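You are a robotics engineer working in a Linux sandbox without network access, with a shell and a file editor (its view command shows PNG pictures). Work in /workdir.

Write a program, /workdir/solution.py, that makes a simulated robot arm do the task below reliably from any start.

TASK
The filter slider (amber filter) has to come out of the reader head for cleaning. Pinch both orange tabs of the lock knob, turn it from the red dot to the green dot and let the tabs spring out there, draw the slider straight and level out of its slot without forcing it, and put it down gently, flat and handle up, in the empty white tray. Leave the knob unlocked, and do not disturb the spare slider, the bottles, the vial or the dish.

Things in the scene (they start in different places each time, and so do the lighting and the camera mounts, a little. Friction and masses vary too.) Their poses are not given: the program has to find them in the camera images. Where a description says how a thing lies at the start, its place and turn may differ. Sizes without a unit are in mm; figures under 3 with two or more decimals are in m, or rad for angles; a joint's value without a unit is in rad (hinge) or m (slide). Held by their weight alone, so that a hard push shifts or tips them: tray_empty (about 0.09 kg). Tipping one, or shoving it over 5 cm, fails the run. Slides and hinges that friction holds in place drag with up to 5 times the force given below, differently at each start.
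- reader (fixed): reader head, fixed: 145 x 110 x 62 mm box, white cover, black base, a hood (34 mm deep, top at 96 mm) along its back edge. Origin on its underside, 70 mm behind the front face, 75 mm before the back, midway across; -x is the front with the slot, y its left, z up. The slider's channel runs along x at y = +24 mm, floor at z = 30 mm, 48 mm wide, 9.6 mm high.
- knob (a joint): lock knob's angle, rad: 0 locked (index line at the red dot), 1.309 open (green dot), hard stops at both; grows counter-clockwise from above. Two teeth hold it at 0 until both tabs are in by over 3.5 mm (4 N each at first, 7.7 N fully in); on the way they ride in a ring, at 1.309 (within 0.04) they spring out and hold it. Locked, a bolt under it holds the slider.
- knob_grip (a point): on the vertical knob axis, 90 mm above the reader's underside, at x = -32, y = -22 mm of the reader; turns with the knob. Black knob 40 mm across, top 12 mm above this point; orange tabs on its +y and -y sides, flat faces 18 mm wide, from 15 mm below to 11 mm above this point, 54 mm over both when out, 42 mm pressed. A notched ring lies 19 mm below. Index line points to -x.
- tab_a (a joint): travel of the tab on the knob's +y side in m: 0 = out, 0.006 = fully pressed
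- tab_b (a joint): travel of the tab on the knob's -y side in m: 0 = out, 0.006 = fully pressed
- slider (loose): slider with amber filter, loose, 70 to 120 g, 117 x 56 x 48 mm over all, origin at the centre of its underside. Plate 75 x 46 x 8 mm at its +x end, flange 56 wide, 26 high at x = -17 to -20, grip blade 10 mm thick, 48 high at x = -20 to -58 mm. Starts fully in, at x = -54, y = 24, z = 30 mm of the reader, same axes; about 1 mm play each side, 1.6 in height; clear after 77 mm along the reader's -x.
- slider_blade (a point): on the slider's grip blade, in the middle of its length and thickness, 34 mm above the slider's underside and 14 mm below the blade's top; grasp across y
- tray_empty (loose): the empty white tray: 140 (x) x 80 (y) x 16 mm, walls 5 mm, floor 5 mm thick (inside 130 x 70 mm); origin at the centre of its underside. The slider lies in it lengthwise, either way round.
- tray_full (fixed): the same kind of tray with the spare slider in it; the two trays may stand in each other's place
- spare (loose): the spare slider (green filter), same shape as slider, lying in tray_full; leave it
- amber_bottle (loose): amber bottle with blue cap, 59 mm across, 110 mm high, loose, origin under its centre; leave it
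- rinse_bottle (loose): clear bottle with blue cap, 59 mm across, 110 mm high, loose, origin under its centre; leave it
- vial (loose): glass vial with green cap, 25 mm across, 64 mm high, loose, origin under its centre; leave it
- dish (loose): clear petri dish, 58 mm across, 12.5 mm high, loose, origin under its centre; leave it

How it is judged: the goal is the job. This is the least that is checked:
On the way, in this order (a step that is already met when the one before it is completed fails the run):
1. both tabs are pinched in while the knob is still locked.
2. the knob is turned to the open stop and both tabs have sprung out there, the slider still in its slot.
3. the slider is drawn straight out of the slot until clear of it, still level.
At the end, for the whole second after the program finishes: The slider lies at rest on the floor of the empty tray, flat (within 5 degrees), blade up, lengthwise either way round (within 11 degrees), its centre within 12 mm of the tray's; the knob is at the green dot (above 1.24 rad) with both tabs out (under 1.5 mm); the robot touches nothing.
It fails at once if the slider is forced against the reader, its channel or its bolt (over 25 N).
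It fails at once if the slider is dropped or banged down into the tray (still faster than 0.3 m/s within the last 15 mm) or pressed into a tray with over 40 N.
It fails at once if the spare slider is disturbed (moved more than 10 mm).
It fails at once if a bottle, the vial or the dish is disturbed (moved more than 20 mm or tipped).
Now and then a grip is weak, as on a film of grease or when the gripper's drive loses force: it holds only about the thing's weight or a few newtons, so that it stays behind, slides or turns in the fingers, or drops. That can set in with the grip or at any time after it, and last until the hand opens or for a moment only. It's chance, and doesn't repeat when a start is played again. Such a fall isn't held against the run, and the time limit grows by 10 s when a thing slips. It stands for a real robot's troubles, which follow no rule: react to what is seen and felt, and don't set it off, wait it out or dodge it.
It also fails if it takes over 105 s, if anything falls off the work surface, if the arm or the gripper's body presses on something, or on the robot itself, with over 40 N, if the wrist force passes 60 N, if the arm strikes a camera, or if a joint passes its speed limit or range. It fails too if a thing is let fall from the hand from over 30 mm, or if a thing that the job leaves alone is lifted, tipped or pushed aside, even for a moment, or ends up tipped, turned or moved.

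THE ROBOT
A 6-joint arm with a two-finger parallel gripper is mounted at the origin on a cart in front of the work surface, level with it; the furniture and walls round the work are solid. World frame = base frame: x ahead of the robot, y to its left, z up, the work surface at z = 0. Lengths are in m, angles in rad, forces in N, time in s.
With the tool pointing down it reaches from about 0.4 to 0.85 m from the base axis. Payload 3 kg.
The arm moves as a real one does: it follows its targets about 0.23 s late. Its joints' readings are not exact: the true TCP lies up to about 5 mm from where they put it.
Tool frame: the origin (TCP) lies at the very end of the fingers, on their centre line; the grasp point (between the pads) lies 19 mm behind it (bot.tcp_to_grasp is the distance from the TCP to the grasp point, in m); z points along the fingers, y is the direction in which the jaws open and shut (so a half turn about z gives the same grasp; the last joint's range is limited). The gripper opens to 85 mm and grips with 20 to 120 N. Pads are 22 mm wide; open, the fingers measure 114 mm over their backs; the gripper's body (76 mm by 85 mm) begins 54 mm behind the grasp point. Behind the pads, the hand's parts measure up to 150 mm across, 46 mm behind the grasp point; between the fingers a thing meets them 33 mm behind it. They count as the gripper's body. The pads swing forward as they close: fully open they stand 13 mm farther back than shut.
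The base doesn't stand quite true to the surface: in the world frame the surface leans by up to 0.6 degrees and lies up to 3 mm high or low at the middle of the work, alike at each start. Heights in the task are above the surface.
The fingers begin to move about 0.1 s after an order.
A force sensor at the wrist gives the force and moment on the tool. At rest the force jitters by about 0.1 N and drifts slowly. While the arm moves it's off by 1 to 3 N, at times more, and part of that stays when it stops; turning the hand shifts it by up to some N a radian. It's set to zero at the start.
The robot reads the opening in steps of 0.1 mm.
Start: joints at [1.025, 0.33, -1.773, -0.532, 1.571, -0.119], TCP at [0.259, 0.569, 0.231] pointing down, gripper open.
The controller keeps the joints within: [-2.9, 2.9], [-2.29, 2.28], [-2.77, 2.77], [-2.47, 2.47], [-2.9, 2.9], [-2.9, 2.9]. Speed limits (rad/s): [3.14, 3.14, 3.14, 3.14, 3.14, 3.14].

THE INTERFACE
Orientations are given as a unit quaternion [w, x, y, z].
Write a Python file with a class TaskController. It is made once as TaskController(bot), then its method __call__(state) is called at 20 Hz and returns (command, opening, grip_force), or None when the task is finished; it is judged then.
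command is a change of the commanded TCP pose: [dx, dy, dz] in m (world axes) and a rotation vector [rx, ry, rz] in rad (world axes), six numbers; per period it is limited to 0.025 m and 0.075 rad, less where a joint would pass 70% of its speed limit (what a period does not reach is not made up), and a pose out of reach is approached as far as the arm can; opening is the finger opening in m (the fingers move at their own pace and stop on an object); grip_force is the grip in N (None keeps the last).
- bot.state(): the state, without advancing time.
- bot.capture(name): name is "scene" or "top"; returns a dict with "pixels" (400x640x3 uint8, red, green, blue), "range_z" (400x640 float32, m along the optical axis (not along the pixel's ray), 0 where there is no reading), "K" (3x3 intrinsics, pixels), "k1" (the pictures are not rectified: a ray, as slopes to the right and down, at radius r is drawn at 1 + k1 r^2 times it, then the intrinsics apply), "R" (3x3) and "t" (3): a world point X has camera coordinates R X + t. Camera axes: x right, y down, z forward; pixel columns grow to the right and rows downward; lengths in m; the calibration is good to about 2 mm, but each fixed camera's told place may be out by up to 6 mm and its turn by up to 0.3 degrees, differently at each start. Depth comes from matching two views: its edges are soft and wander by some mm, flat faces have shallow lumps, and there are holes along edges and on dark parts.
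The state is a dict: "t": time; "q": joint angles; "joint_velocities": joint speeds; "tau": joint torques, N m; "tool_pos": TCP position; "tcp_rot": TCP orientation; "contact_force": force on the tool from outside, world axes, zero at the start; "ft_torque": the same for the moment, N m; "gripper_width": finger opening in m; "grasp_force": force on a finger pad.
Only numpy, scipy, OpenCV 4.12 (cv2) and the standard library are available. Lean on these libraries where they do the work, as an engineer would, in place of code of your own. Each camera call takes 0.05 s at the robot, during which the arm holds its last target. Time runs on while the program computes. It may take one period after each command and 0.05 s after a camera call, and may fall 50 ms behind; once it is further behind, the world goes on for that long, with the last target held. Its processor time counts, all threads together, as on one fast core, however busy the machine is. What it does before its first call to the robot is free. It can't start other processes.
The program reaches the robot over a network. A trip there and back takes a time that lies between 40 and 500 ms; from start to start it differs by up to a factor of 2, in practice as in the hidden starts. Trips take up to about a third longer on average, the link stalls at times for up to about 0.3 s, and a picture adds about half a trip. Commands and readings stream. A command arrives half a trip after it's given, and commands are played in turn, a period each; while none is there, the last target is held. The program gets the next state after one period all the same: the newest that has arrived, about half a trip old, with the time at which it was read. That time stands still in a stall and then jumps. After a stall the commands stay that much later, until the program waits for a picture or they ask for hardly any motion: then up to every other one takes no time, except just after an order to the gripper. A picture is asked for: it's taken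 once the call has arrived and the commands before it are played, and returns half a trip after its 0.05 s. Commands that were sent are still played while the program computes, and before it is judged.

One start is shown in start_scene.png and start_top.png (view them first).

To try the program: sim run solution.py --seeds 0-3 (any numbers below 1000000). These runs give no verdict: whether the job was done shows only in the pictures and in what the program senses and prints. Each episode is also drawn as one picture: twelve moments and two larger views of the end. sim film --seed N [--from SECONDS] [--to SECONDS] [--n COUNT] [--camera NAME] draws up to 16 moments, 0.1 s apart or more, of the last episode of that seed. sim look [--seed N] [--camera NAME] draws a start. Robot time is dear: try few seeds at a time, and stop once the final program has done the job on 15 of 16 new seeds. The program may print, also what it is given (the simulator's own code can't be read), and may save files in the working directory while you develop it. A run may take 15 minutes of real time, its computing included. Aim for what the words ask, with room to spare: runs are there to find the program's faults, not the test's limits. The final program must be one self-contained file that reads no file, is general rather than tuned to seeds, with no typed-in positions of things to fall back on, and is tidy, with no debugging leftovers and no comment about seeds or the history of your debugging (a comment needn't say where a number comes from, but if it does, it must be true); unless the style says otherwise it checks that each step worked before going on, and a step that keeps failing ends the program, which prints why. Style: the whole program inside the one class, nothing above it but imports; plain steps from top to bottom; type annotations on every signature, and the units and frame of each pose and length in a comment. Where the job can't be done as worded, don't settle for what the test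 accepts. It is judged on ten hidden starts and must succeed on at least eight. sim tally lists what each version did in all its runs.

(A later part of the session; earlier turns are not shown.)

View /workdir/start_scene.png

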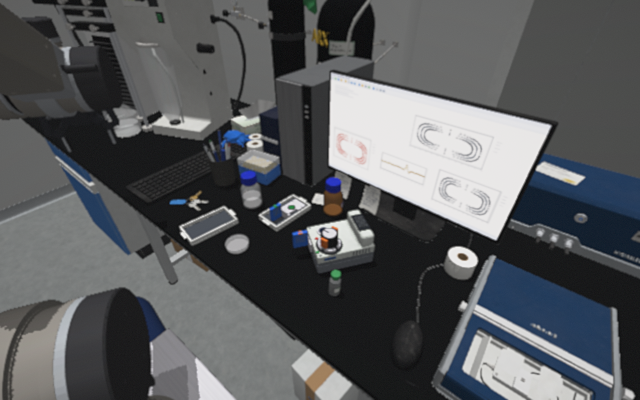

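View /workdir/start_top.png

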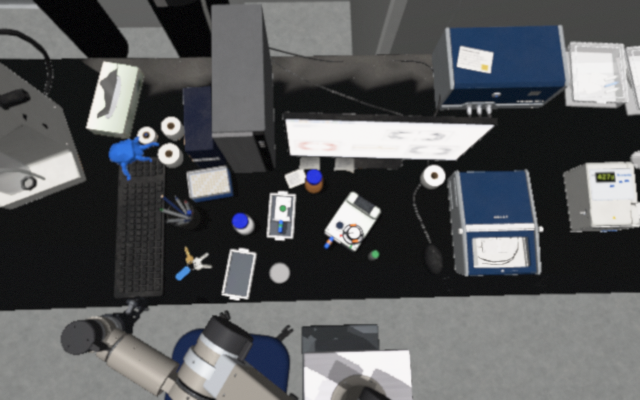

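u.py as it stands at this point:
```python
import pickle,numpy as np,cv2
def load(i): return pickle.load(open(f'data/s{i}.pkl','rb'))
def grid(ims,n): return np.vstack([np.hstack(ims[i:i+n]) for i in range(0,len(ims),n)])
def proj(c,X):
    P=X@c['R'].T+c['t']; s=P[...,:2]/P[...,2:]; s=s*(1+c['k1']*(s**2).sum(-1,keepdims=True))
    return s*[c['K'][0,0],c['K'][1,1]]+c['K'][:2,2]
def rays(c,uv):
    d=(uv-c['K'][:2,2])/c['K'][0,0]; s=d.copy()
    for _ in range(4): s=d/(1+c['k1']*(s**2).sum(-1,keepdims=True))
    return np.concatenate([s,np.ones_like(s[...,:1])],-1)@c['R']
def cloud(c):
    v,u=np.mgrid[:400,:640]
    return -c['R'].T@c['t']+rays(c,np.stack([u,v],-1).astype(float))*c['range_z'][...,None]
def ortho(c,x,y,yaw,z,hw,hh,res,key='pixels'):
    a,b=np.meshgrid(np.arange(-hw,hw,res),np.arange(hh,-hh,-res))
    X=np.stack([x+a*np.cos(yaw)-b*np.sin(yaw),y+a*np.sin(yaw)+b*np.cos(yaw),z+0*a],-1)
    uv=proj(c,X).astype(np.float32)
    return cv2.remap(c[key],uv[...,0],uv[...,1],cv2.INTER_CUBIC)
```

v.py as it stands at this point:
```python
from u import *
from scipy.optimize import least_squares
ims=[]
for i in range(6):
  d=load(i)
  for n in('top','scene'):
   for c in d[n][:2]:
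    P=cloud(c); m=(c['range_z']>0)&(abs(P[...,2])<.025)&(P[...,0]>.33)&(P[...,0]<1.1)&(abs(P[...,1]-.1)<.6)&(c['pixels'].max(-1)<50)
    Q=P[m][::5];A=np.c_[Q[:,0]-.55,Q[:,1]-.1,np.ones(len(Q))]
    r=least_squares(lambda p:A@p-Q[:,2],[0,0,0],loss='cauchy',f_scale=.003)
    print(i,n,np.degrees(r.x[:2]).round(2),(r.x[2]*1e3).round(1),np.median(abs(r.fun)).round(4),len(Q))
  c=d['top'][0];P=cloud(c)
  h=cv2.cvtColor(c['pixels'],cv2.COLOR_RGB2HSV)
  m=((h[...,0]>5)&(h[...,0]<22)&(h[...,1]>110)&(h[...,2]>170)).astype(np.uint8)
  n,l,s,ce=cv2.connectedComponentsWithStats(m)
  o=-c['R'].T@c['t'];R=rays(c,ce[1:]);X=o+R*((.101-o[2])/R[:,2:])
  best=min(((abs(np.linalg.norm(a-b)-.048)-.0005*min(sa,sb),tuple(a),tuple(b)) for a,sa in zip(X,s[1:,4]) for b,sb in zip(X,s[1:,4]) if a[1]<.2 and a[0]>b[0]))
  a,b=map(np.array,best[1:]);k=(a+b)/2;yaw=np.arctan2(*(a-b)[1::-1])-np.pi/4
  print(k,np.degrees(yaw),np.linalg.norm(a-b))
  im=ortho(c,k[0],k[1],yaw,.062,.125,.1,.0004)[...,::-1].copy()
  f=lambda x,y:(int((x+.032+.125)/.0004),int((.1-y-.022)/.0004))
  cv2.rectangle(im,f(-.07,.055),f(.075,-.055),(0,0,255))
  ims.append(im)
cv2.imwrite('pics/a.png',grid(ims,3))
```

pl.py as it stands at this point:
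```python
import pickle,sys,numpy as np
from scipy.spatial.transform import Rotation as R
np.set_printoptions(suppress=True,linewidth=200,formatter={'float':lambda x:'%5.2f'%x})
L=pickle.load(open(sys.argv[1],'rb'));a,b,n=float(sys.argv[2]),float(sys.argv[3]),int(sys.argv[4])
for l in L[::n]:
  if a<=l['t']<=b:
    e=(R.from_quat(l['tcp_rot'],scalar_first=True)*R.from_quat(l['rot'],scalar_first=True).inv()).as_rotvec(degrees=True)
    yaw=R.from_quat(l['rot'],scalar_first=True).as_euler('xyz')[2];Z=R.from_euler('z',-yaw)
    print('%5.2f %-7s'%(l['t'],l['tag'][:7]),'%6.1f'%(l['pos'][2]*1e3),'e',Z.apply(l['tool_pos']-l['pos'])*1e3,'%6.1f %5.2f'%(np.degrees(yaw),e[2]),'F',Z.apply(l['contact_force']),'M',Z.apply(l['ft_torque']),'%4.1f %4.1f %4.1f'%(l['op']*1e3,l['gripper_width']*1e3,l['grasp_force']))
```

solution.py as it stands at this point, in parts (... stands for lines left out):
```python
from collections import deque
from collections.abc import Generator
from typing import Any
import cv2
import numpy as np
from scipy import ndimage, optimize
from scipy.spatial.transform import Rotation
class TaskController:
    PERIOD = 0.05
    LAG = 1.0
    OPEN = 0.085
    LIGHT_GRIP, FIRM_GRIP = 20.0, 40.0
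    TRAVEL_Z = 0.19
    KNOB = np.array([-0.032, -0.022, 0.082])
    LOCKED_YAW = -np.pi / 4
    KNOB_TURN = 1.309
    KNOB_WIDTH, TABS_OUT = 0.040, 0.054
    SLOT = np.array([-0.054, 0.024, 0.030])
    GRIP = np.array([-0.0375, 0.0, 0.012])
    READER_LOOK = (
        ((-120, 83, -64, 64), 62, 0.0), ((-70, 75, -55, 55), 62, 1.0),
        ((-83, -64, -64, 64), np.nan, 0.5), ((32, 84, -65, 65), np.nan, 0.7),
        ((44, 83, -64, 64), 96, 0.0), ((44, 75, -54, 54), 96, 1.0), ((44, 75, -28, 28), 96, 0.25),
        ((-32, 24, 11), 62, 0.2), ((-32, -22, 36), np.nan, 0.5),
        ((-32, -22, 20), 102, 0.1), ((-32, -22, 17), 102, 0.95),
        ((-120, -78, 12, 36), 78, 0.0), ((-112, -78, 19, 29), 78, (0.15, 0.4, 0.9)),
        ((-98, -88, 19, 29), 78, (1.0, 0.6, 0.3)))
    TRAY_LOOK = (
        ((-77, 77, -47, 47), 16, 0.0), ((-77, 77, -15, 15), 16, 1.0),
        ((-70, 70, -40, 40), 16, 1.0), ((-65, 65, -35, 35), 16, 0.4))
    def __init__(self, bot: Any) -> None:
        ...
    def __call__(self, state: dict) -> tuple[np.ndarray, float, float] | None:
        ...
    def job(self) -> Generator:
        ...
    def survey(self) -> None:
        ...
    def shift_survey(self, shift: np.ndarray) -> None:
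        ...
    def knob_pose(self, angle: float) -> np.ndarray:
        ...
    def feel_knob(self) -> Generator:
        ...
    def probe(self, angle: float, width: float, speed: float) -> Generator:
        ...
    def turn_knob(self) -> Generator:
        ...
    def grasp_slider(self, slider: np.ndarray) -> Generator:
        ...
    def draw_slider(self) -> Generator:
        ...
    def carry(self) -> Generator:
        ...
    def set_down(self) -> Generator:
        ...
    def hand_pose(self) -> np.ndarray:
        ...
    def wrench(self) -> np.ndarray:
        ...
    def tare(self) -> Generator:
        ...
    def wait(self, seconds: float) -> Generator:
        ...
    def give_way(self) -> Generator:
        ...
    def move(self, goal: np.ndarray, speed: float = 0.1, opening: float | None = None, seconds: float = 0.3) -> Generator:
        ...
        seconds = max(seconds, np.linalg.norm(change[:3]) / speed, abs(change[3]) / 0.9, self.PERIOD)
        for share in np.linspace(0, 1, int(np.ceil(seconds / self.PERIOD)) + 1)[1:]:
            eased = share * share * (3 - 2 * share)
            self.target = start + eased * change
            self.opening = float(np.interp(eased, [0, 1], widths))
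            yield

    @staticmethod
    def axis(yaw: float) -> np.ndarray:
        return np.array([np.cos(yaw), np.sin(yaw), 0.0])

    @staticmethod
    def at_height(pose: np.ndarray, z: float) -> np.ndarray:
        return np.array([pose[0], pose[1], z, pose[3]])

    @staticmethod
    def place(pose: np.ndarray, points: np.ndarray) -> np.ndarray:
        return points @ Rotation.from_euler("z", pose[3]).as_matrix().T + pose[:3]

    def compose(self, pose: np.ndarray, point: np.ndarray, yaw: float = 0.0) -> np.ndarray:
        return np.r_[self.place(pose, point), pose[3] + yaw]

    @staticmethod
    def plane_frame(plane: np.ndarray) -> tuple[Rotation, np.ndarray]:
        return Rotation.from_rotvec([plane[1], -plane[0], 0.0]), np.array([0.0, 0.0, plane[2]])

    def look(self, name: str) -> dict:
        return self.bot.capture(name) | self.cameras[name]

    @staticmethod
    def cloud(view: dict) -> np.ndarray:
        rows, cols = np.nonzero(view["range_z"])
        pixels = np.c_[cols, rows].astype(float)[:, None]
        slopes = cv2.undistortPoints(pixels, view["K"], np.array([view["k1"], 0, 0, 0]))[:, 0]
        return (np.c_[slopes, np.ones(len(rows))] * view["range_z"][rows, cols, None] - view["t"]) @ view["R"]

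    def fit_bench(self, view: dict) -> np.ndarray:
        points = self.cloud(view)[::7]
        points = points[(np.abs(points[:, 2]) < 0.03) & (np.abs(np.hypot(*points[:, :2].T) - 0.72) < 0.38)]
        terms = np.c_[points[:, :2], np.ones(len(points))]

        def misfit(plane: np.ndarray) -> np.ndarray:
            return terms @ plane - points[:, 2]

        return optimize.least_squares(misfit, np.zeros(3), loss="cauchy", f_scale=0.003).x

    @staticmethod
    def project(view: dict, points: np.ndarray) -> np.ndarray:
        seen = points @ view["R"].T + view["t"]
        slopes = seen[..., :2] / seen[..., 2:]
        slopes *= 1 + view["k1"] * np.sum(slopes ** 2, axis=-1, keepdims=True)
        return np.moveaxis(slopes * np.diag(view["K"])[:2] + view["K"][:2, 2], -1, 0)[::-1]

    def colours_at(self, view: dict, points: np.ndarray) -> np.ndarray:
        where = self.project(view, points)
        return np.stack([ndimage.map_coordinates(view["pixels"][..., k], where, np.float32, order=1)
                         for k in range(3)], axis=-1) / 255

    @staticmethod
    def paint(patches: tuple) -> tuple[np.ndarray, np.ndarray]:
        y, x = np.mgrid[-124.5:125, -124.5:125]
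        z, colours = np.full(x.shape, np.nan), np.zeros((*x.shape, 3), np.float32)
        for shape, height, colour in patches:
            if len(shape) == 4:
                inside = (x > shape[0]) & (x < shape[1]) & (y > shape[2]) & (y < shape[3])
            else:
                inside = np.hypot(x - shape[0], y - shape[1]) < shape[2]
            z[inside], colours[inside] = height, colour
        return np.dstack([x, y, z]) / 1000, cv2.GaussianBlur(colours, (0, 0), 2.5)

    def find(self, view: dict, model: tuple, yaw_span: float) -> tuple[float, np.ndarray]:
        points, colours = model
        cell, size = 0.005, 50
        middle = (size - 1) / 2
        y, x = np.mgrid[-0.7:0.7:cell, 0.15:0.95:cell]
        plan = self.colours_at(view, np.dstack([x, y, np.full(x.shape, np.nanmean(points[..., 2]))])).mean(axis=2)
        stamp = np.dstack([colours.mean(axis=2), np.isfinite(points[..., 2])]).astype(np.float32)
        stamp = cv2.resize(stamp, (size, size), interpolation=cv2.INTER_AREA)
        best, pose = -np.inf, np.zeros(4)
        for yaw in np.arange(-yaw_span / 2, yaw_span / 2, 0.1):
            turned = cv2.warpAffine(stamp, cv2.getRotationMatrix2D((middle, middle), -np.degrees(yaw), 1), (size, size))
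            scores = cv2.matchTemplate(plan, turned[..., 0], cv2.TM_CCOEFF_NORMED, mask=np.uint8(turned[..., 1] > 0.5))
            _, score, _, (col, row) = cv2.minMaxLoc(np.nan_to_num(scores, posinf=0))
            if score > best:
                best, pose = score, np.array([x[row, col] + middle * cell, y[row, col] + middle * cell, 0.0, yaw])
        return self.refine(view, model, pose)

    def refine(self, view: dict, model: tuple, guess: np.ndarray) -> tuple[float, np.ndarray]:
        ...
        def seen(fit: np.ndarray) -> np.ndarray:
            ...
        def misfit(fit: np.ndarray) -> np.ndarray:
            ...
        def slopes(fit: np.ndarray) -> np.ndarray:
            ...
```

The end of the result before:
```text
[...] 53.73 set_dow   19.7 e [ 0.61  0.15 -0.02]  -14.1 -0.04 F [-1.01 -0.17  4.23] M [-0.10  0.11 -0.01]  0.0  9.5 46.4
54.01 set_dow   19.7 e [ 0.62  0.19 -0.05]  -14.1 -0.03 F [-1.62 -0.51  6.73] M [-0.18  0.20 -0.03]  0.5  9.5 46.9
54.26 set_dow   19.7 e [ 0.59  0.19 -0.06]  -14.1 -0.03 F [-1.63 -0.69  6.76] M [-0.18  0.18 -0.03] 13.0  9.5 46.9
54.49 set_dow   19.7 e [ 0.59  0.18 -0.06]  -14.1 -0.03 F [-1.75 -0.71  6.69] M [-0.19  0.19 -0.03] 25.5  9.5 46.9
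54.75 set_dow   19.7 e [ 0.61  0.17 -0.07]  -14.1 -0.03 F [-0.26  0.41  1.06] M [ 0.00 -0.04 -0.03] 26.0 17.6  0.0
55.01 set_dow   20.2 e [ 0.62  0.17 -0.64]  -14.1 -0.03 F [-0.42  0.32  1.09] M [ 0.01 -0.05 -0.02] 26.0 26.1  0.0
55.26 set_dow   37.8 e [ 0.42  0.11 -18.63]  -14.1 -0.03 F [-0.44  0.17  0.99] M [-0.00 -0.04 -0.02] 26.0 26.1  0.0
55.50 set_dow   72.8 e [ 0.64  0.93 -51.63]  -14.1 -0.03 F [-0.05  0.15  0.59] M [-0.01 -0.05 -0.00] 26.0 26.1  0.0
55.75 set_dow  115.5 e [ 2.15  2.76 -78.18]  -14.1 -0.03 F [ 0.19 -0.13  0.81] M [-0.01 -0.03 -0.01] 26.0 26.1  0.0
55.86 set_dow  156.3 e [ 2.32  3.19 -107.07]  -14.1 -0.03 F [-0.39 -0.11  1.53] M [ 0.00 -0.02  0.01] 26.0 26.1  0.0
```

```bash
cd /workdir; cat > v.py <<'E'
from u import *
import sys
ims=[]
for id in sys.argv[1:]:
  S=pickle.load(open(f'data/snap_{id}.pkl','rb'))
  for s in S:
    for n in('top','scene'):
      c=s[n];p=s['tray'][:3] if s['tag']!='carry' else s['hand'][:3]+.04*np.array([np.cos(s['hand'][3]),np.sin(s['hand'][3]),0])
      u,v=proj(c,p).astype(int)
      ims.append(cv2.resize(c['pixels'][v-40:v+40,u-40:u+40,::-1],None,fx=4,fy=4,interpolation=cv2.INTER_CUBIC))
      if s['tag']=='end' and n=='top': ims[-1]=ortho(c,*s['tray'][[0,1,3]],.014,.08,.08,.0005)[:320,:320,::-1]
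cv2.imwrite('pics/a.png',grid(ims,6))
E
python3 v.py 585_47 525_94 555_67; for i in 585_47 555_67; do python3 pl.py data/log_$i.pkl 17.5 21.5 10;python3 pl.py data/log_$i.pkl 30 39.5 10; echo; done
```

View /workdir/pics/a.png

```text
17.52 turn_kn   80.5 e [ 0.48 -0.28  0.33]  -72.3 -0.06 F [ 1.29 -1.05  0.28] M [-0.23 -0.24  0.03] 55.1 56.0  1.8
18.06 turn_kn   82.5 e [ 0.36 -0.21 -1.63]  -72.3 -0.04 F [ 1.14 -1.72  2.42] M [-0.41 -0.22  0.03] 45.9 55.2  2.1
18.57 turn_kn   83.3 e [ 0.49  0.12 -2.43]  -72.3 -0.04 F [-1.20  0.62 15.11] M [ 0.15  0.26 -0.07] 30.0 45.8  7.2
19.06 turn_kn   83.3 e [ 0.60 -0.54 -2.43]  -72.3 -0.04 F [-2.75 -11.62 25.58] M [-2.45  0.57 -0.10] 30.0 42.6 16.7
19.57 turn_kn   83.3 e [ 0.59 -0.57 -2.40]  -71.3 -1.07 F [-2.54 -10.75 24.95] M [-2.32  0.54 -0.12] 30.0 42.6 16.8
20.07 turn_kn   83.3 e [ 0.41 -0.71 -2.41]  -56.1 -16.08 F [-5.47 -10.12 25.04] M [-2.05  1.13 -0.20] 30.0 42.6 17.2
20.57 turn_kn   83.3 e [ 0.08 -0.80 -2.39]  -31.0 -28.91 F [-5.56 -5.56 23.83] M [-1.01  1.27 -0.21] 30.0 42.5 17.1
21.06 turn_kn   83.3 e [-0.20 -0.70 -2.36]   -7.1 -30.10 F [-1.71 -1.93 22.71] M [ 0.07  0.53 -0.20] 30.0 42.5 17.1
30.07 grasp_s   40.8 e [-0.21  0.10  0.05]  -27.3 -0.00 F [-1.09 -2.43  3.27] M [-0.46  0.18 -0.26]  0.0  9.8 19.9
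30.57 grasp_s   40.8 e [-0.18  0.02  0.02]  -27.3 -0.01 F [-1.13 -2.09  2.93] M [-0.41  0.13 -0.21]  0.0  9.8 19.4
31.05 draw_sl   40.9 e [ 0.05  0.02 -0.08]  -27.3 -0.01 F [-1.18 -2.01  2.81] M [-0.39  0.13 -0.21]  0.0  9.8 19.4
31.57 draw_sl   41.3 e [ 1.55  0.02  0.32]  -27.3 -0.02 F [ 0.90 -2.30 -0.42] M [-0.44 -0.09 -0.22]  0.0  9.8 19.8
32.03 draw_sl   41.7 e [ 2.39  0.31 -0.01]  -27.3 -0.02 F [-0.10 -3.33 -1.27] M [-0.64 -0.01 -0.28]  0.0  9.8 21.7
32.52 draw_sl   41.7 e [ 4.47  0.23  0.49]  -27.3  0.02 F [ 0.10 -3.13 -0.80] M [-0.60 -0.06 -0.31]  0.0  9.8 21.6
33.04 draw_sl   41.7 e [ 7.80  0.23  0.59]  -27.3  0.03 F [-0.05 -3.27 -0.84] M [-0.58 -0.07 -0.29]  0.0  9.8 21.5
33.57 draw_sl   41.7 e [ 9.57  0.24  0.57]  -27.3 -0.01 F [-0.21 -3.03 -0.98] M [-0.55 -0.05 -0.27]  0.0  9.8 21.1
34.05 draw_sl   41.7 e [ 9.96  0.23  0.59]  -27.3  0.00 F [ 0.53 -3.19 -1.05] M [-0.56 -0.06 -0.28]  0.0  9.8 21.2
34.57 draw_sl   41.7 e [ 9.69  0.24  0.58]  -27.3  0.00 F [ 0.18 -2.99 -0.57] M [-0.55 -0.05 -0.26]  0.0  9.8 21.1
35.06 draw_sl   41.7 e [ 9.81  0.24  0.56]  -27.3  0.00 F [ 0.51 -2.81 -1.23] M [-0.54 -0.03 -0.27]  0.0  9.8 21.0
35.56 draw_sl   41.7 e [ 9.82  0.23  0.57]  -27.3  0.00 F [ 0.50 -2.88 -1.40] M [-0.51 -0.03 -0.26]  0.0  9.8 20.9
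36.07 draw_sl   41.7 e [ 9.68  0.25  0.57]  -27.3  0.00 F [ 0.34 -2.70 -1.71] M [-0.53 -0.01 -0.25]  0.0  9.8 20.8
36.58 draw_sl   41.7 e [ 9.55  0.24  0.56]  -27.3  0.00 F [ 0.60 -2.91 -2.22] M [-0.51  0.01 -0.25]  0.0  9.8 20.7
37.07 draw_sl   41.6 e [ 9.66  0.26  0.56]  -27.3  0.00 F [ 0.58 -2.90 -2.03] M [-0.50  0.03 -0.23]  0.0  9.8 20.6
37.57 draw_sl   41.6 e [ 9.78  0.47  0.74]  -27.3  0.03 F [-0.16 -0.01 -0.87] M [-0.01  0.03 -0.01]  0.0  9.8 20.3
38.08 draw_sl   41.6 e [ 3.16  0.27  0.59]  -27.3  0.00 F [-0.44 -0.12 -0.92] M [-0.05  0.04 -0.01]  0.0  9.5 45.7

17.89 turn_kn   86.8 e [-0.41 -5.53  0.21]  -84.0  0.01 F [ 0.39  5.52  1.71] M [ 0.98  0.00 -0.03] 56.0 60.0  2.5
18.45 turn_kn   86.8 e [-0.95 -3.01  1.06]  -84.0 -0.01 F [ 2.11  5.29 -3.71] M [ 0.75 -0.31 -0.05] 56.0 56.0  2.2
18.91 turn_kn   87.4 e [-0.24 -0.39 -0.18]  -84.0  0.02 F [ 0.28 -2.88  1.50] M [-0.48 -0.11 -0.02] 53.0 56.0  0.1
19.44 turn_kn   89.5 e [-0.09  0.01 -2.14]  -84.0  0.02 F [ 0.10 -7.42  6.38] M [-1.41 -0.08 -0.05] 43.5 54.3  2.2
19.93 turn_kn   89.8 e [-0.02  0.23 -2.61]  -84.0  0.02 F [ 0.94 -4.27 16.20] M [-0.72 -0.24 -0.05] 30.0 45.2  7.1
20.45 turn_kn   89.8 e [ 0.05 -0.32 -2.40]  -84.0 -0.00 F [-0.35 -17.83 26.00] M [-3.48  0.01 -0.06] 30.0 42.2 16.9
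20.93 turn_kn   89.8 e [ 0.04 -0.34 -2.39]  -80.0 -3.92 F [-1.59 -16.88 25.60] M [-3.38  0.21 -0.08] 30.0 42.2 17.0
21.37 turn_kn   89.8 e [-0.09 -0.33 -2.39]  -60.7 -23.23 F [-7.23 -15.48 25.56] M [-3.10  1.31 -0.07] 30.0 42.2 17.0
30.39 grasp_s   46.9 e [-0.08  0.00  0.28]  -39.0 -0.05 F [-0.16 -0.05  0.05] M [ 0.02  0.02  0.01] 12.4 17.6  0.0
30.96 grasp_s   46.9 e [-0.07  0.01  0.30]  -39.0 -0.05 F [-0.17 -0.01  0.17] M [ 0.02  0.01  0.01]  8.4 13.2  0.0
31.39 grasp_s   46.9 e [-0.06  0.03  0.31]  -39.0 -0.04 F [-1.03 -0.78  3.25] M [-0.04  0.08 -0.06]  0.0  9.8 11.9
31.92 grasp_s   46.9 e [-0.07  0.01  0.25]  -39.0 -0.05 F [-1.30 -1.08  4.45] M [-0.12  0.14 -0.08]  0.0  9.8 19.9
32.45 draw_sl   47.1 e [ 0.49  0.04  0.08]  -39.0 -0.05 F [-1.26 -1.21  4.55] M [-0.12  0.16 -0.07]  0.0  9.8 19.9
32.88 draw_sl   47.6 e [ 1.89  0.03 -0.36]  -39.0 -0.05 F [-1.38 -1.19  4.46] M [-0.11  0.15 -0.08]  0.0  9.8 19.9
33.40 draw_sl   47.9 e [ 3.64 -0.11 -0.89]  -39.0 -0.01 F [ 1.93 -1.41 10.06] M [-0.05 -0.66 -0.08]  0.0  9.8 20.7
33.94 draw_sl   48.0 e [ 5.70 -0.29 -0.91]  -39.0 -0.01 F [ 1.31 -0.03  6.56] M [ 0.16 -0.49 -0.03]  0.0  9.8 20.2
34.42 draw_sl   48.0 e [ 9.42 -0.33 -0.52]  -39.0  0.01 F [-0.35 -0.19 -0.99] M [ 0.00  0.05  0.01]  0.0  9.8 19.4
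34.92 draw_sl   48.0 e [11.96 -0.01  0.47]  -39.0 -0.01 F [ 0.58 -1.19 -1.84] M [-0.19  0.03 -0.10]  0.0  9.8 19.4
35.45 draw_sl   47.9 e [11.64  0.20  0.60]  -39.0 -0.01 F [ 0.48 -2.48 -2.07] M [-0.40  0.01 -0.22]  0.0  9.8 19.7
35.95 draw_sl   47.9 e [11.63  0.28  0.63]  -39.0 -0.00 F [ 0.55 -2.57 -1.98] M [-0.46 -0.00 -0.23]  0.0  9.8 19.9
36.45 draw_sl   47.9 e [11.61  0.30  0.62]  -39.0  0.00 F [ 0.60 -3.00 -2.07] M [-0.50 -0.01 -0.26]  0.0  9.8 20.0
36.90 draw_sl   47.8 e [12.40  0.29  0.62]  -39.0  0.00 F [ 0.70 -3.27 -2.06] M [-0.51 -0.01 -0.23]  0.0  9.8 20.1
37.44 draw_sl   47.8 e [11.72  0.34  0.62]  -39.0  0.00 F [ 1.12 -3.04 -1.72] M [-0.53 -0.03 -0.24]  0.0  9.8 20.2
37.91 draw_sl   47.8 e [12.60  0.34  0.63]  -39.0  0.00 F [ 0.48 -2.75 -2.00] M [-0.53 -0.01 -0.26]  0.0  9.8 20.3
38.45 draw_sl   47.7 e [11.95  0.37  0.62]  -39.0  0.00 F [ 0.53 -3.18 -1.78] M [-0.53 -0.04 -0.26]  0.0  9.8 20.3
38.87 draw_sl   47.7 e [12.47  0.56  0.71]  -39.0  0.05 F [ 0.08 -0.67 -0.91] M [-0.00  0.04  0.01]  0.0  9.8 19.9
```

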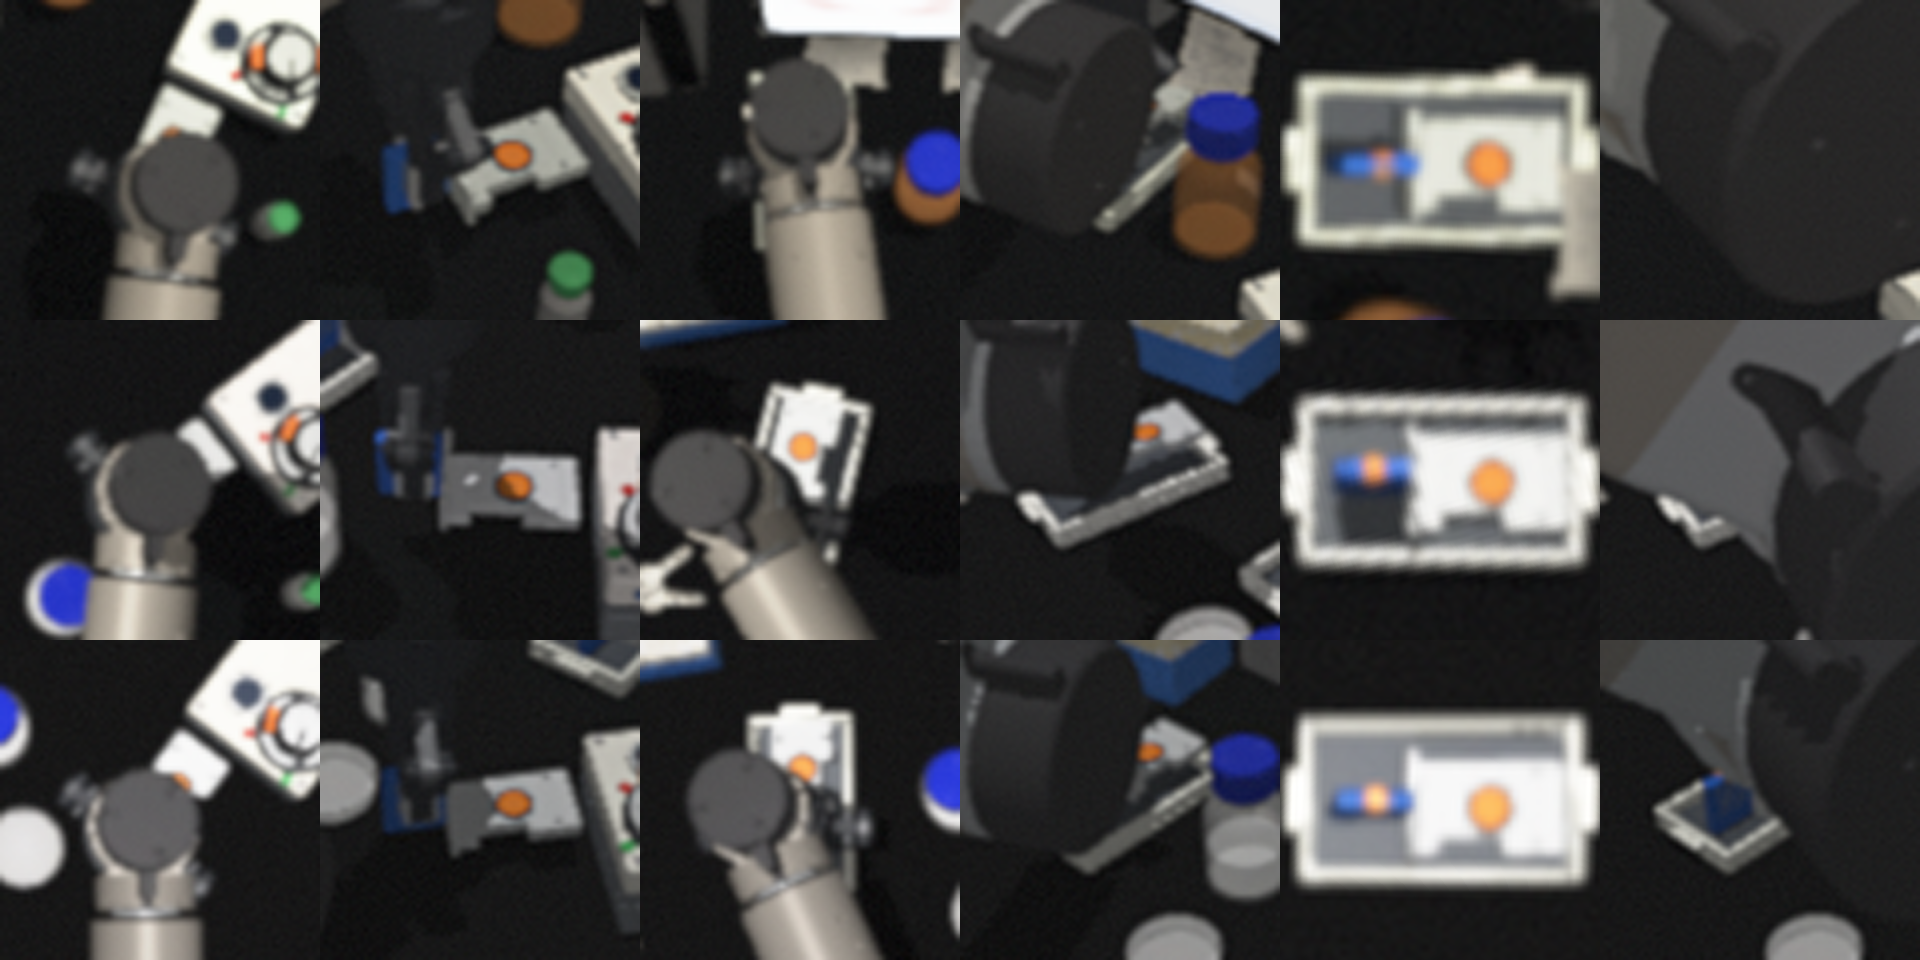

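```bash
cd /workdir; cat > v2.py <<'E'
from u import *
import sys
from solution import TaskController as T
np.set_printoptions(precision=1,suppress=True)
p=T.__new__(T)
L=(((-17,62,-28,28),8,.25),((-17,58.5,-23,23),8,1),((2,28,-28,-15),8,.25),((21,0,11),8,(1,.6,.22)),((-62,-20,-14,14),48,.25),((-58,-20,-5,5),48,(.15,.4,.9)),((-44,-34,-5,5),48,(1,.6,.3)),((-20,-17,-28,28),26,1))
m=p.paint(L);mt=p.paint(T.TRAY_LOOK);mr=p.paint(T.READER_LOOK)
mk=p.paint((((-32,-22,22),102,.1),((-32,-22,17),102,.95)));mw=p.paint((((-32,24,16),62,1),((-32,24,11),62,.2)))
tip=p.paint((((42,63,-29,29),8,0),((30,58.5,-23,23),8,1),((0,42,-40,40),np.nan,1)))
disc=p.paint((((21,0,15),8,.7),((21,0,11),8,(.9,.45,.15))))
ims=[];k=[1e3,1e3,1e3,57.3]
for id in sys.argv[1:]:
  S=pickle.load(open(f'data/snap_{id}.pkl','rb'));print(id)
  s=S[0];g=p.compose(s['hand'],-T.GRIP);g[2]=.031
  for n in('top','scene'):
    for nm,mm,gg,pt in(('tip',tip,g,(.055,0,0)),('disc',disc,g,(.021,0,0)),('reader',mr,s['reader'],(-.032,-.022,0)),('knob',mk,s['reader'],(-.032,-.022,0)),('win',mw,s['reader'],(-.032,.024,0))):
      sc,q=p.refine(s[n],mm,gg);print(' ',n,nm,round(sc,2),(p.compose(q,np.array(pt))-p.compose(gg,np.array(pt)))*k)
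  s=S[-1];g=s['tray']+[0,0,.005,0];sc,q=p.refine(s['top'],m,g);print('  end',sc,(q-g)*k, 'tray',(p.refine(s['top'],mt,s['tray'])[1]-s['tray'])*k)
  im=ortho(s['top'],*q[[0,1,3]],.013,.08,.05,.00025)[...,::-1].copy();cv2.rectangle(im,(320-68,200-92),(320+234,200+92),(0,0,255));ims.append(im)
cv2.imwrite('pics/a.png',grid(ims,3))
E
python3 v2.py 585_47 525_94 555_67
```

View /workdir/pics/a.png

```text
585_47
  top tip 0.99 [1.7 0.1 0.  0.2]
  top disc 0.73 [-14.2  -2.3   0.   -4. ]
  top reader 0.86 [-0.2  0.3  0.  -0.2]
  top knob 0.87 [ 2.4 -1.8  0.  -1.2]
  top win 0.83 [ 2.8 -0.7  0.   5.7]
  scene tip 0.97 [3.4 1.1 0.  1.7]
  scene disc 0.76 [3.  1.5 0.  9.6]
  scene reader 0.79 [ 1.8 -0.6  0.  -0.7]
  scene knob -0.18 [15.8 -1.2  0.  -5.1]
  scene win 0.48 [ 7.4  3.2  0.  -7.8]
  end 0.891495719241641 [ 3.  -1.9  0.   0.3] tray [ 0.4 -0.   0.   0. ]
525_94
  top tip 0.98 [1.4 0.1 0.  0.5]
  top disc 0.2 [-0.8  1.3  0.  -3.8]
  top reader 0.9 [ 0.1  0.7  0.  -0.4]
  top knob 0.91 [ 0.4 -1.7  0.   1.6]
  top win 0.84 [ 2.1 -1.7  0.   1.7]
  scene tip 0.96 [2.9 1.1 0.  1.9]
  scene disc 0.04 [-14.9  10.8   0.  -15.8]
  scene reader 0.82 [-0.6  1.2  0.  -0.4]
  scene knob 0.67 [ 2.3 -1.3  0.  -2. ]
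  scene win -0.34 [-0.3 -3.1  0.  -3.3]
  end 0.8822396020294745 [ 4.7 -0.7  0.  -1. ] tray [-0.3 -0.2  0.   0.1]
555_67
  top tip 0.99 [0.6 0.6 0.  1. ]
  top disc -0.09 [-14.9  24.8   0.   -0.4]
  top reader 0.83 [-0.7  0.6  0.  -0. ]
  top knob 0.87 [ 2.9 -2.7  0.   2. ]
  top win 0.85 [ 3.5 -1.2  0.  -3.2]
  scene tip 0.98 [1.4 1.8 0.  1. ]
  scene disc 0.75 [-0.1  3.   0.   6.2]
  scene reader 0.8 [-0.8  0.6  0.  -0.3]
  scene knob 0.57 [ 3.9 -1.1  0.   1. ]
  scene win 0.5 [  7.1   6.1   0.  -19. ]
  end 0.8715328888546816 [ 3.5 -2.6  0.  -0.5] tray [-0.1 -0.   0.  -0. ]
```

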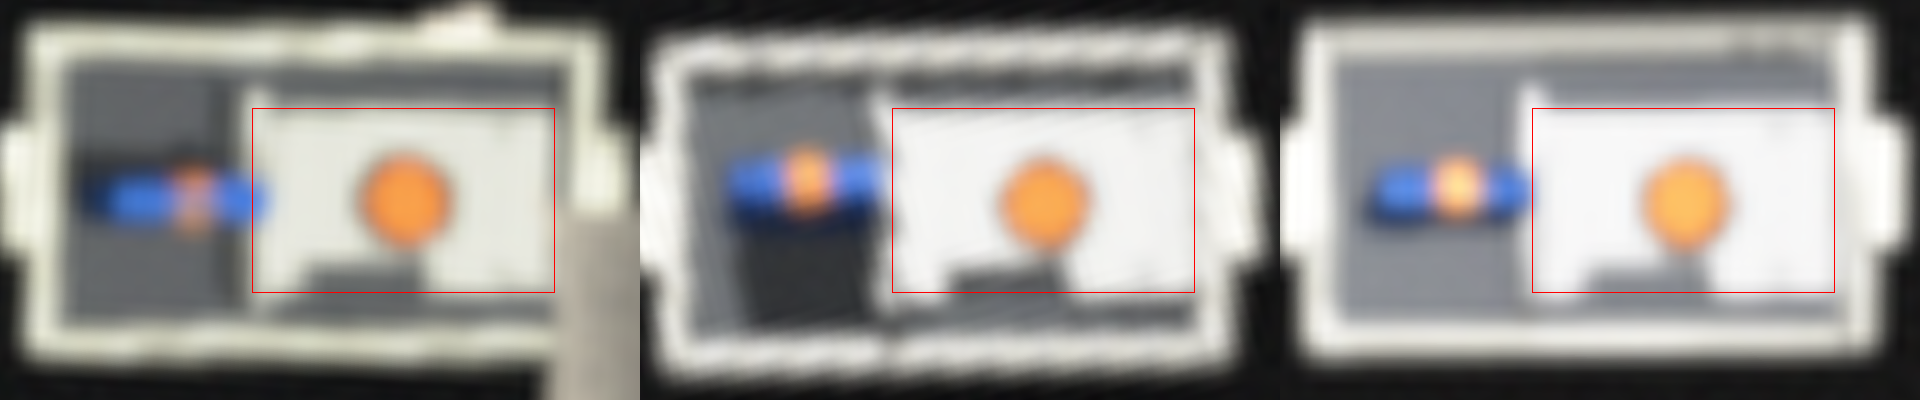

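```bash
cd /workdir; cat > ed.py <<'E'
s=open('solution.py').read()
a=s.index('    @staticmethod\n    def paint')
s=s[:a]+'''    @staticmethod
    def render(model: tuple, eye: np.ndarray) -> tuple[np.ndarray, np.ndarray, np.ndarray, np.ndarray]:
        """Draw a model as seen from `eye` (m, model frame) on a 1 mm grid level with its first prism's top.

        Returns the grid's points (m, model frame), the colours of tops and of walls, and a mask of the
        thing with a border of bench round it.
        """
        y, x = np.mgrid[-124.5:125, -124.5:125].astype(np.float32)
        (eye_x, eye_y, eye_z), level = (eye * 1000).tolist(), model[0][2]
        highest = np.full(x.shape, -1.0)
        tops, walls = np.zeros((2, *x.shape, 3), np.float32)
        for outline, bottom, top, colour in model:
            hit = np.full(x.shape, -2.0)
            for z in np.linspace(bottom, top, (top - bottom) // 3 + 2).tolist():
                share = (z - level) / (eye_z - level)
                u, v = x[:1] + share * (eye_x - x[:1]), y[:, :1] + share * (eye_y - y[:, :1])
                if len(outline) == 4:
                    hit[((u > outline[0]) & (u < outline[1])) & ((v > outline[2]) & (v < outline[3]))] = z
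                else:
                    hit[(u - outline[0]) ** 2 + (v - outline[1]) ** 2 < outline[2] ** 2] = z
            shown = hit >= highest
            highest[shown] = hit[shown]
            tops[shown] = (hit[shown, None] == top) * np.array(colour)
            walls[shown] = (hit[shown, None] < top) * np.array(colour)
        mask = cv2.dilate(np.uint8(highest >= 0), np.ones((15, 15))) > 0
        points = np.dstack([x, y, np.full(x.shape, level)]) / 1000
        return points, cv2.GaussianBlur(tops, (0, 0), 2.5), cv2.GaussianBlur(walls, (0, 0), 2.5), mask

    def find(self, view: dict, model: tuple, yaw_span: float) -> tuple[float, np.ndarray]:
        """Search the bench within reach for a thing turned by up to half of `yaw_span` (rad) either way.

        Returns its likeness (at most 1) and its pose.
        """
        points, tops, _, mask = self.render(model, np.array([0.0, 0.0, 100.0]))
        cell, size = 0.005, 50  # m per cell of the plan view; cells across the drawn model
        middle = (size - 1) / 2
        y, x = np.mgrid[-0.7:0.7:cell, 0.15:0.95:cell]  # m, bench frame
        plan = self.colours_at(view, np.dstack([x, y, np.full(x.shape, points[0, 0, 2])])).mean(axis=2)
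        stamp = cv2.resize(np.dstack([tops.mean(axis=2), mask]), (size, size), interpolation=cv2.INTER_AREA)
        yaws, scores = np.arange(-yaw_span / 2, yaw_span / 2, 0.1), []
        for yaw in yaws:
            turn = cv2.getRotationMatrix2D((middle, middle), -np.degrees(yaw), 1)
            grey, used = cv2.split(cv2.warpAffine(stamp, turn, (size, size)))
            scores.append(cv2.matchTemplate(plan, grey, cv2.TM_CCOEFF_NORMED, mask=np.uint8(used > 0.5)))
        k, row, col = np.unravel_index(np.nan_to_num(scores, posinf=0).argmax(), np.shape(scores))
        return self.refine(view, model, np.array([x[row, col] + middle * cell, y[row, col] + middle * cell, 0, yaws[k]]))

    def refine(self, view: dict, model: tuple, guess: np.ndarray) -> tuple[float, np.ndarray]:
        """Fit x, y and yaw of a thing near the pose `guess`. Returns its likeness (at most 1) and its pose."""
        *layers, mask = self.render(model, self.local(guess, -view["R"].T @ view["t"]))
        points, tops, walls = (layer[::2, ::2][mask[::2, ::2]] for layer in layers)
        shades = np.c_[tops.ravel(), walls.ravel(), np.ones(tops.size)]  # their gains stand for the lighting

        def seen(fit: np.ndarray) -> np.ndarray:
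            return self.colours_at(view, self.place(np.insert(fit[:3], 2, guess[2]), points)).ravel()

        def misfit(fit: np.ndarray) -> np.ndarray:
            return seen(fit) - shades @ fit[3:]

        def slopes(fit: np.ndarray) -> np.ndarray:
            steps = np.diag([5e-4, 5e-4, 5e-3])  # m, m, rad
            return np.column_stack([*((seen(fit[:3] + s) - seen(fit[:3] - s)) / (2 * s.sum()) for s in steps), -shades])

        fit = optimize.least_squares(misfit, [*guess[[0, 1, 3]], 0.8, 0.5, 0.07], slopes, loss="soft_l1", f_scale=0.08,
                                     x_scale=[1e-3, 1e-3, 0.02, 0.1, 0.1, 0.1], max_nfev=30, ftol=1e-4).x
        return float(np.corrcoef(seen(fit), shades @ [1.0, 0.6, 0.0])[0, 1]), np.insert(fit[:3], 2, guess[2])

    @staticmethod
    def local(pose: np.ndarray, points: np.ndarray) -> np.ndarray:
        """Points (m) from the bench frame into the frame of `pose`."""
        return (points - pose[:3]) @ Rotation.from_euler("z", pose[3]).as_matrix()
'''
open('solution.py','w').write(s)
E
python3 ed.py; cat > v2.py <<'E'
from u import *
import time
from solution import TaskController as T
cv2.setNumThreads(1)
np.set_printoptions(precision=1,suppress=True)
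p=T.__new__(T)
B,A=(.15,.4,.9),(1,.6,.25)
RD=(((-70,75,-55,55),32,62,1.),((-70,75,-55,55),0,32,.3),((41,75,-54,54),62,96,1.),((43,75,-28,28),96,96,.25),((-33,24,11),62,62,.2),
 ((-32,-22,32),62,71,.15),((-32,-22,27),71,71,.7),((-32,-22,20),71,102,.1),((-32,-22,17),102,102,.95),
 ((-74,-71,-4,52),30,56,.9),((-112,-74,19,29),30,78,B),((-98,-88,19,29),78,78,A))
TR=(((-70,70,35,40),0,16,1.),((-70,70,-40,-35),0,16,1.),((65,70,-40,40),0,16,1.),((-70,-65,-40,40),0,16,1.),((70,77,-15,15),13,16,1.),((-77,-70,-15,15),13,16,1.),((-65,65,-35,35),0,5,.4))
ims=[];k=[1e3,1e3,1e3,57.3]
for i in range(6):
  d=load(i);V={}
  for n in('top','scene'):
    v=d[n][0];r,o=p.plane_frame(p.fit_bench(v));V[n]=dict(v,R=v['R']@r.as_matrix(),t=v['t']+v['R']@o)
  dd=0
  for M,sp in((RD,6.283),(TR,3.1416)):
    t=time.time();s,q=p.find(V['top'],M,sp);s2,q2=p.refine(V['scene'],M,q+dd);dd=q2-q;print(i,round(s,2),q*k,round(s2,2),dd*k,round(time.time()-t,2))
    for v,qq in((V['top'],q),(V['scene'],q2)):
      P,a,b,m=p.render(M,p.local(qq,-v['R'].T@v['t']))
      ims+= [np.uint8(255*p.colours_at(v,p.place(qq,P)))[40:-40,:,::-1],np.uint8(255*(.07+.85*a+.5*b))[40:-40,:,::-1]]
cv2.imwrite('pics/a.png',grid(ims,8))
E
OPENBLAS_NUM_THREADS=1 python3 v2.py
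```

View /workdir/pics/a.png

```text
0 0.95 [515.5  29.8   0.  -57.2] 0.9 [-5.8 -2.6  0.   0.5] 0.92
0 0.94 [456.4 258.5   0.  -20.2] 0.9 [-5.3 -1.3  0.  -0. ] 0.52
1 0.95 [582.7 -85.1   0.  -27.1] 0.9 [ 8.5 -7.8  0.  -0.7] 1.0
1 0.81 [654.6 168.2   0.    1.5] 0.73 [ 9.2 -4.5  0.   0.6] 0.42
2 0.94 [ 530.2 -142.8    0.   -54.2] 0.91 [-7.8  3.2  0.   0.2] 0.91
2 0.95 [511.8 364.7   0.  -14.1] 0.89 [-7.6  3.4  0.  -0.1] 0.39
3 0.94 [557.9 -61.8   0.  -38.7] 0.9 [ 0.2  4.9  0.  -0.2] 0.94
3 0.96 [524.5 302.1   0.    0.7] 0.85 [0.1 8.  0.  0.2] 0.52
4 0.94 [610.6 -65.2   0.  -55.2] 0.91 [ 2.6 -1.1  0.   0.4] 0.9
4 0.96 [571.6 136.7   0.   -1.3] 0.88 [1.8 0.7 0.  0.4] 0.47
5 0.94 [554.9 -56.1   0.  -48.7] 0.91 [ 1.3 -0.3  0.   0.3] 1.04
5 0.97 [480.  371.2   0.  -10.8] 0.9 [ 0.1 -0.8  0.   0.6] 0.48
```

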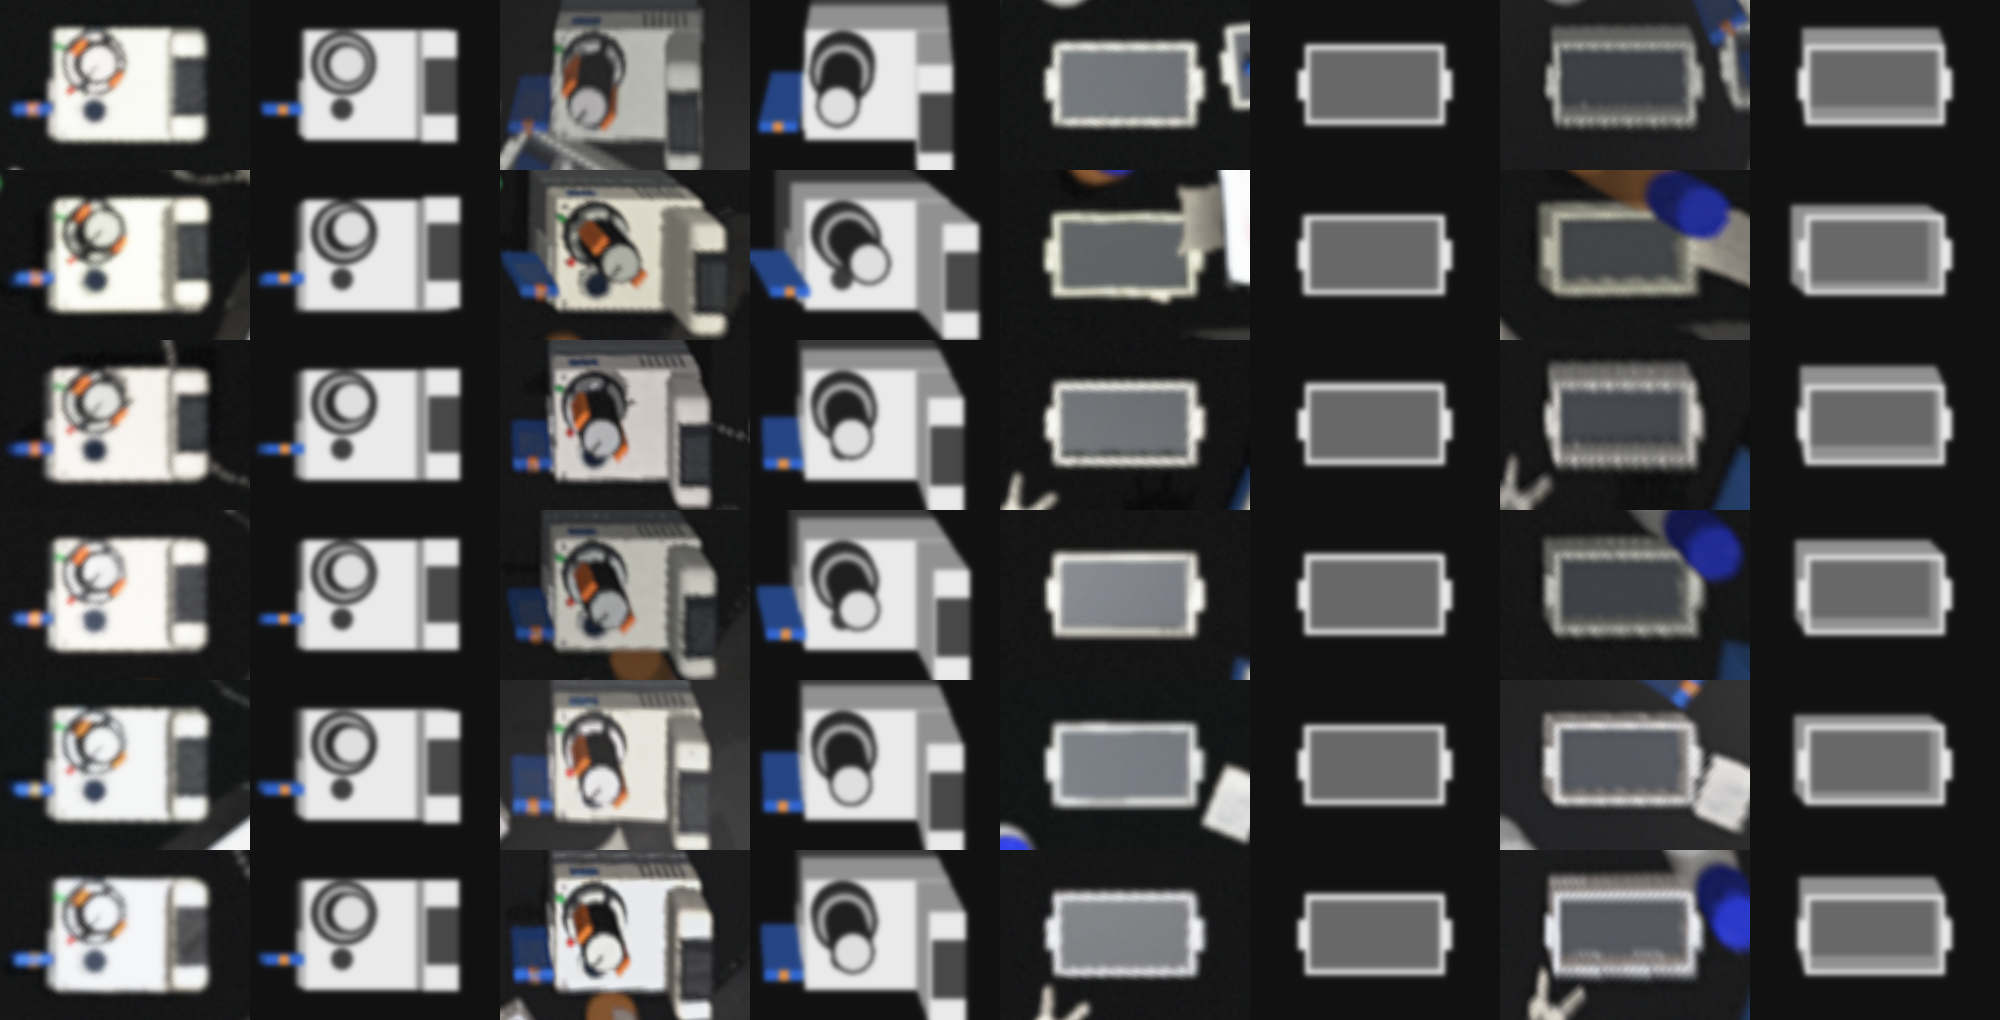

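```bash
cd /workdir; cat > v3.py <<'E'
from u import *
from solution import TaskController as T
from multiprocessing import Pool
cv2.setNumThreads(1)
np.set_printoptions(precision=1,suppress=True)
p=T.__new__(T)
B,A=(.15,.4,.9),(1,.55,.2)
P=dict(cb=32,h0=41,h1=73,hw=52,hz=92,d0=43,d1=73,dw=28,wx=-33,wr=11,ro=32,ri=27,kr=17,f0=-74)
def RD(cb,h0,h1,hw,hz,d0,d1,dw,wx,wr,ro,ri,kr,f0): return (((-70,75,-55,55),cb,62,1.),((-70,75,-55,55),0,cb,.3),((h0,h1,-hw,hw),62,hz,1.),((d0,d1,-dw,dw),96,96,.25),((wx,24,wr),62,62,.2),
 ((-32,-22,ro),62,71,.15),((-32,-22,ri),71,71,.8),((-32,-22,20),71,102,.1),((-32,-22,kr),102,102,.95),((-17,-7,7),75,101,A),((-47,-37,7),75,101,A),
 ((f0,-71,-4,52),30,56,.9),((-112,-74,19,29),30,78,B),((-98,-88,19,29),78,78,A))
V=[];k=[1e3,1e3,1e3,57.3]
for i in range(6):
  d=load(i)
  for n in('top','scene'):
    v=d[n][0];r,o=p.plane_frame(p.fit_bench(v));v=dict(v,R=v['R']@r.as_matrix(),t=v['t']+v['R']@o)
    q=p.find(v,RD(**P),6.283)[1] if n=='top' else p.refine(v,RD(**P),q)[1]
    V.append([v,q])
def f(a): return p.refine(V[a[0]][0],RD(**a[1]),V[a[0]][1])
with Pool(4) as pool:
  ev=lambda P:pool.map(f,[(i,P) for i in range(12)])
  sc=lambda P:np.mean([r[0] for r in ev(P)])
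  best=sc(P)
  for st in (2,1):
    for key in P:
      for sg in(1,-1):
        while True:
          Q=dict(P);Q[key]+=sg*st;s=sc(Q)
          if s<=best+1e-5:break
          P,best=Q,s
    print(best,P)
  R=ev(P)
  for i in range(6):print(round(R[2*i][0],2),R[2*i][1]*k,round(R[2*i+1][0],2),(R[2*i+1][1]-R[2*i][1])*k)
E
OPENBLAS_NUM_THREADS=1 python3 v3.py
```

```text
0.9587308528655433 {'cb': 44, 'h0': 41, 'h1': 73, 'hw': 52, 'hz': 92, 'd0': 41, 'd1': 73, 'dw': 30, 'wx': -31, 'wr': 11, 'ro': 30, 'ri': 27, 'kr': 17, 'f0': -74}
0.959950701150707 {'cb': 43, 'h0': 41, 'h1': 73, 'hw': 52, 'hz': 93, 'd0': 41, 'd1': 73, 'dw': 30, 'wx': -31, 'wr': 12, 'ro': 30, 'ri': 28, 'kr': 17, 'f0': -74}
0.97 [516.   29.6   0.  -57.1] 0.94 [-6.2 -2.7  0.   0.7]
0.97 [583.2 -85.5   0.  -27.6] 0.94 [ 8.5 -7.8  0.   0.1]
0.97 [ 530.2 -142.9    0.   -54.7] 0.95 [-8.   3.4  0.   0.4]
0.98 [558.  -61.9   0.  -39. ] 0.95 [-0.1  4.8  0.   0.3]
0.98 [610.8 -65.2   0.  -55.1] 0.95 [ 2.4 -1.   0.   0.7]
0.97 [555.4 -56.3   0.  -48.8] 0.95 [ 1.1 -0.2  0.   0.8]
```

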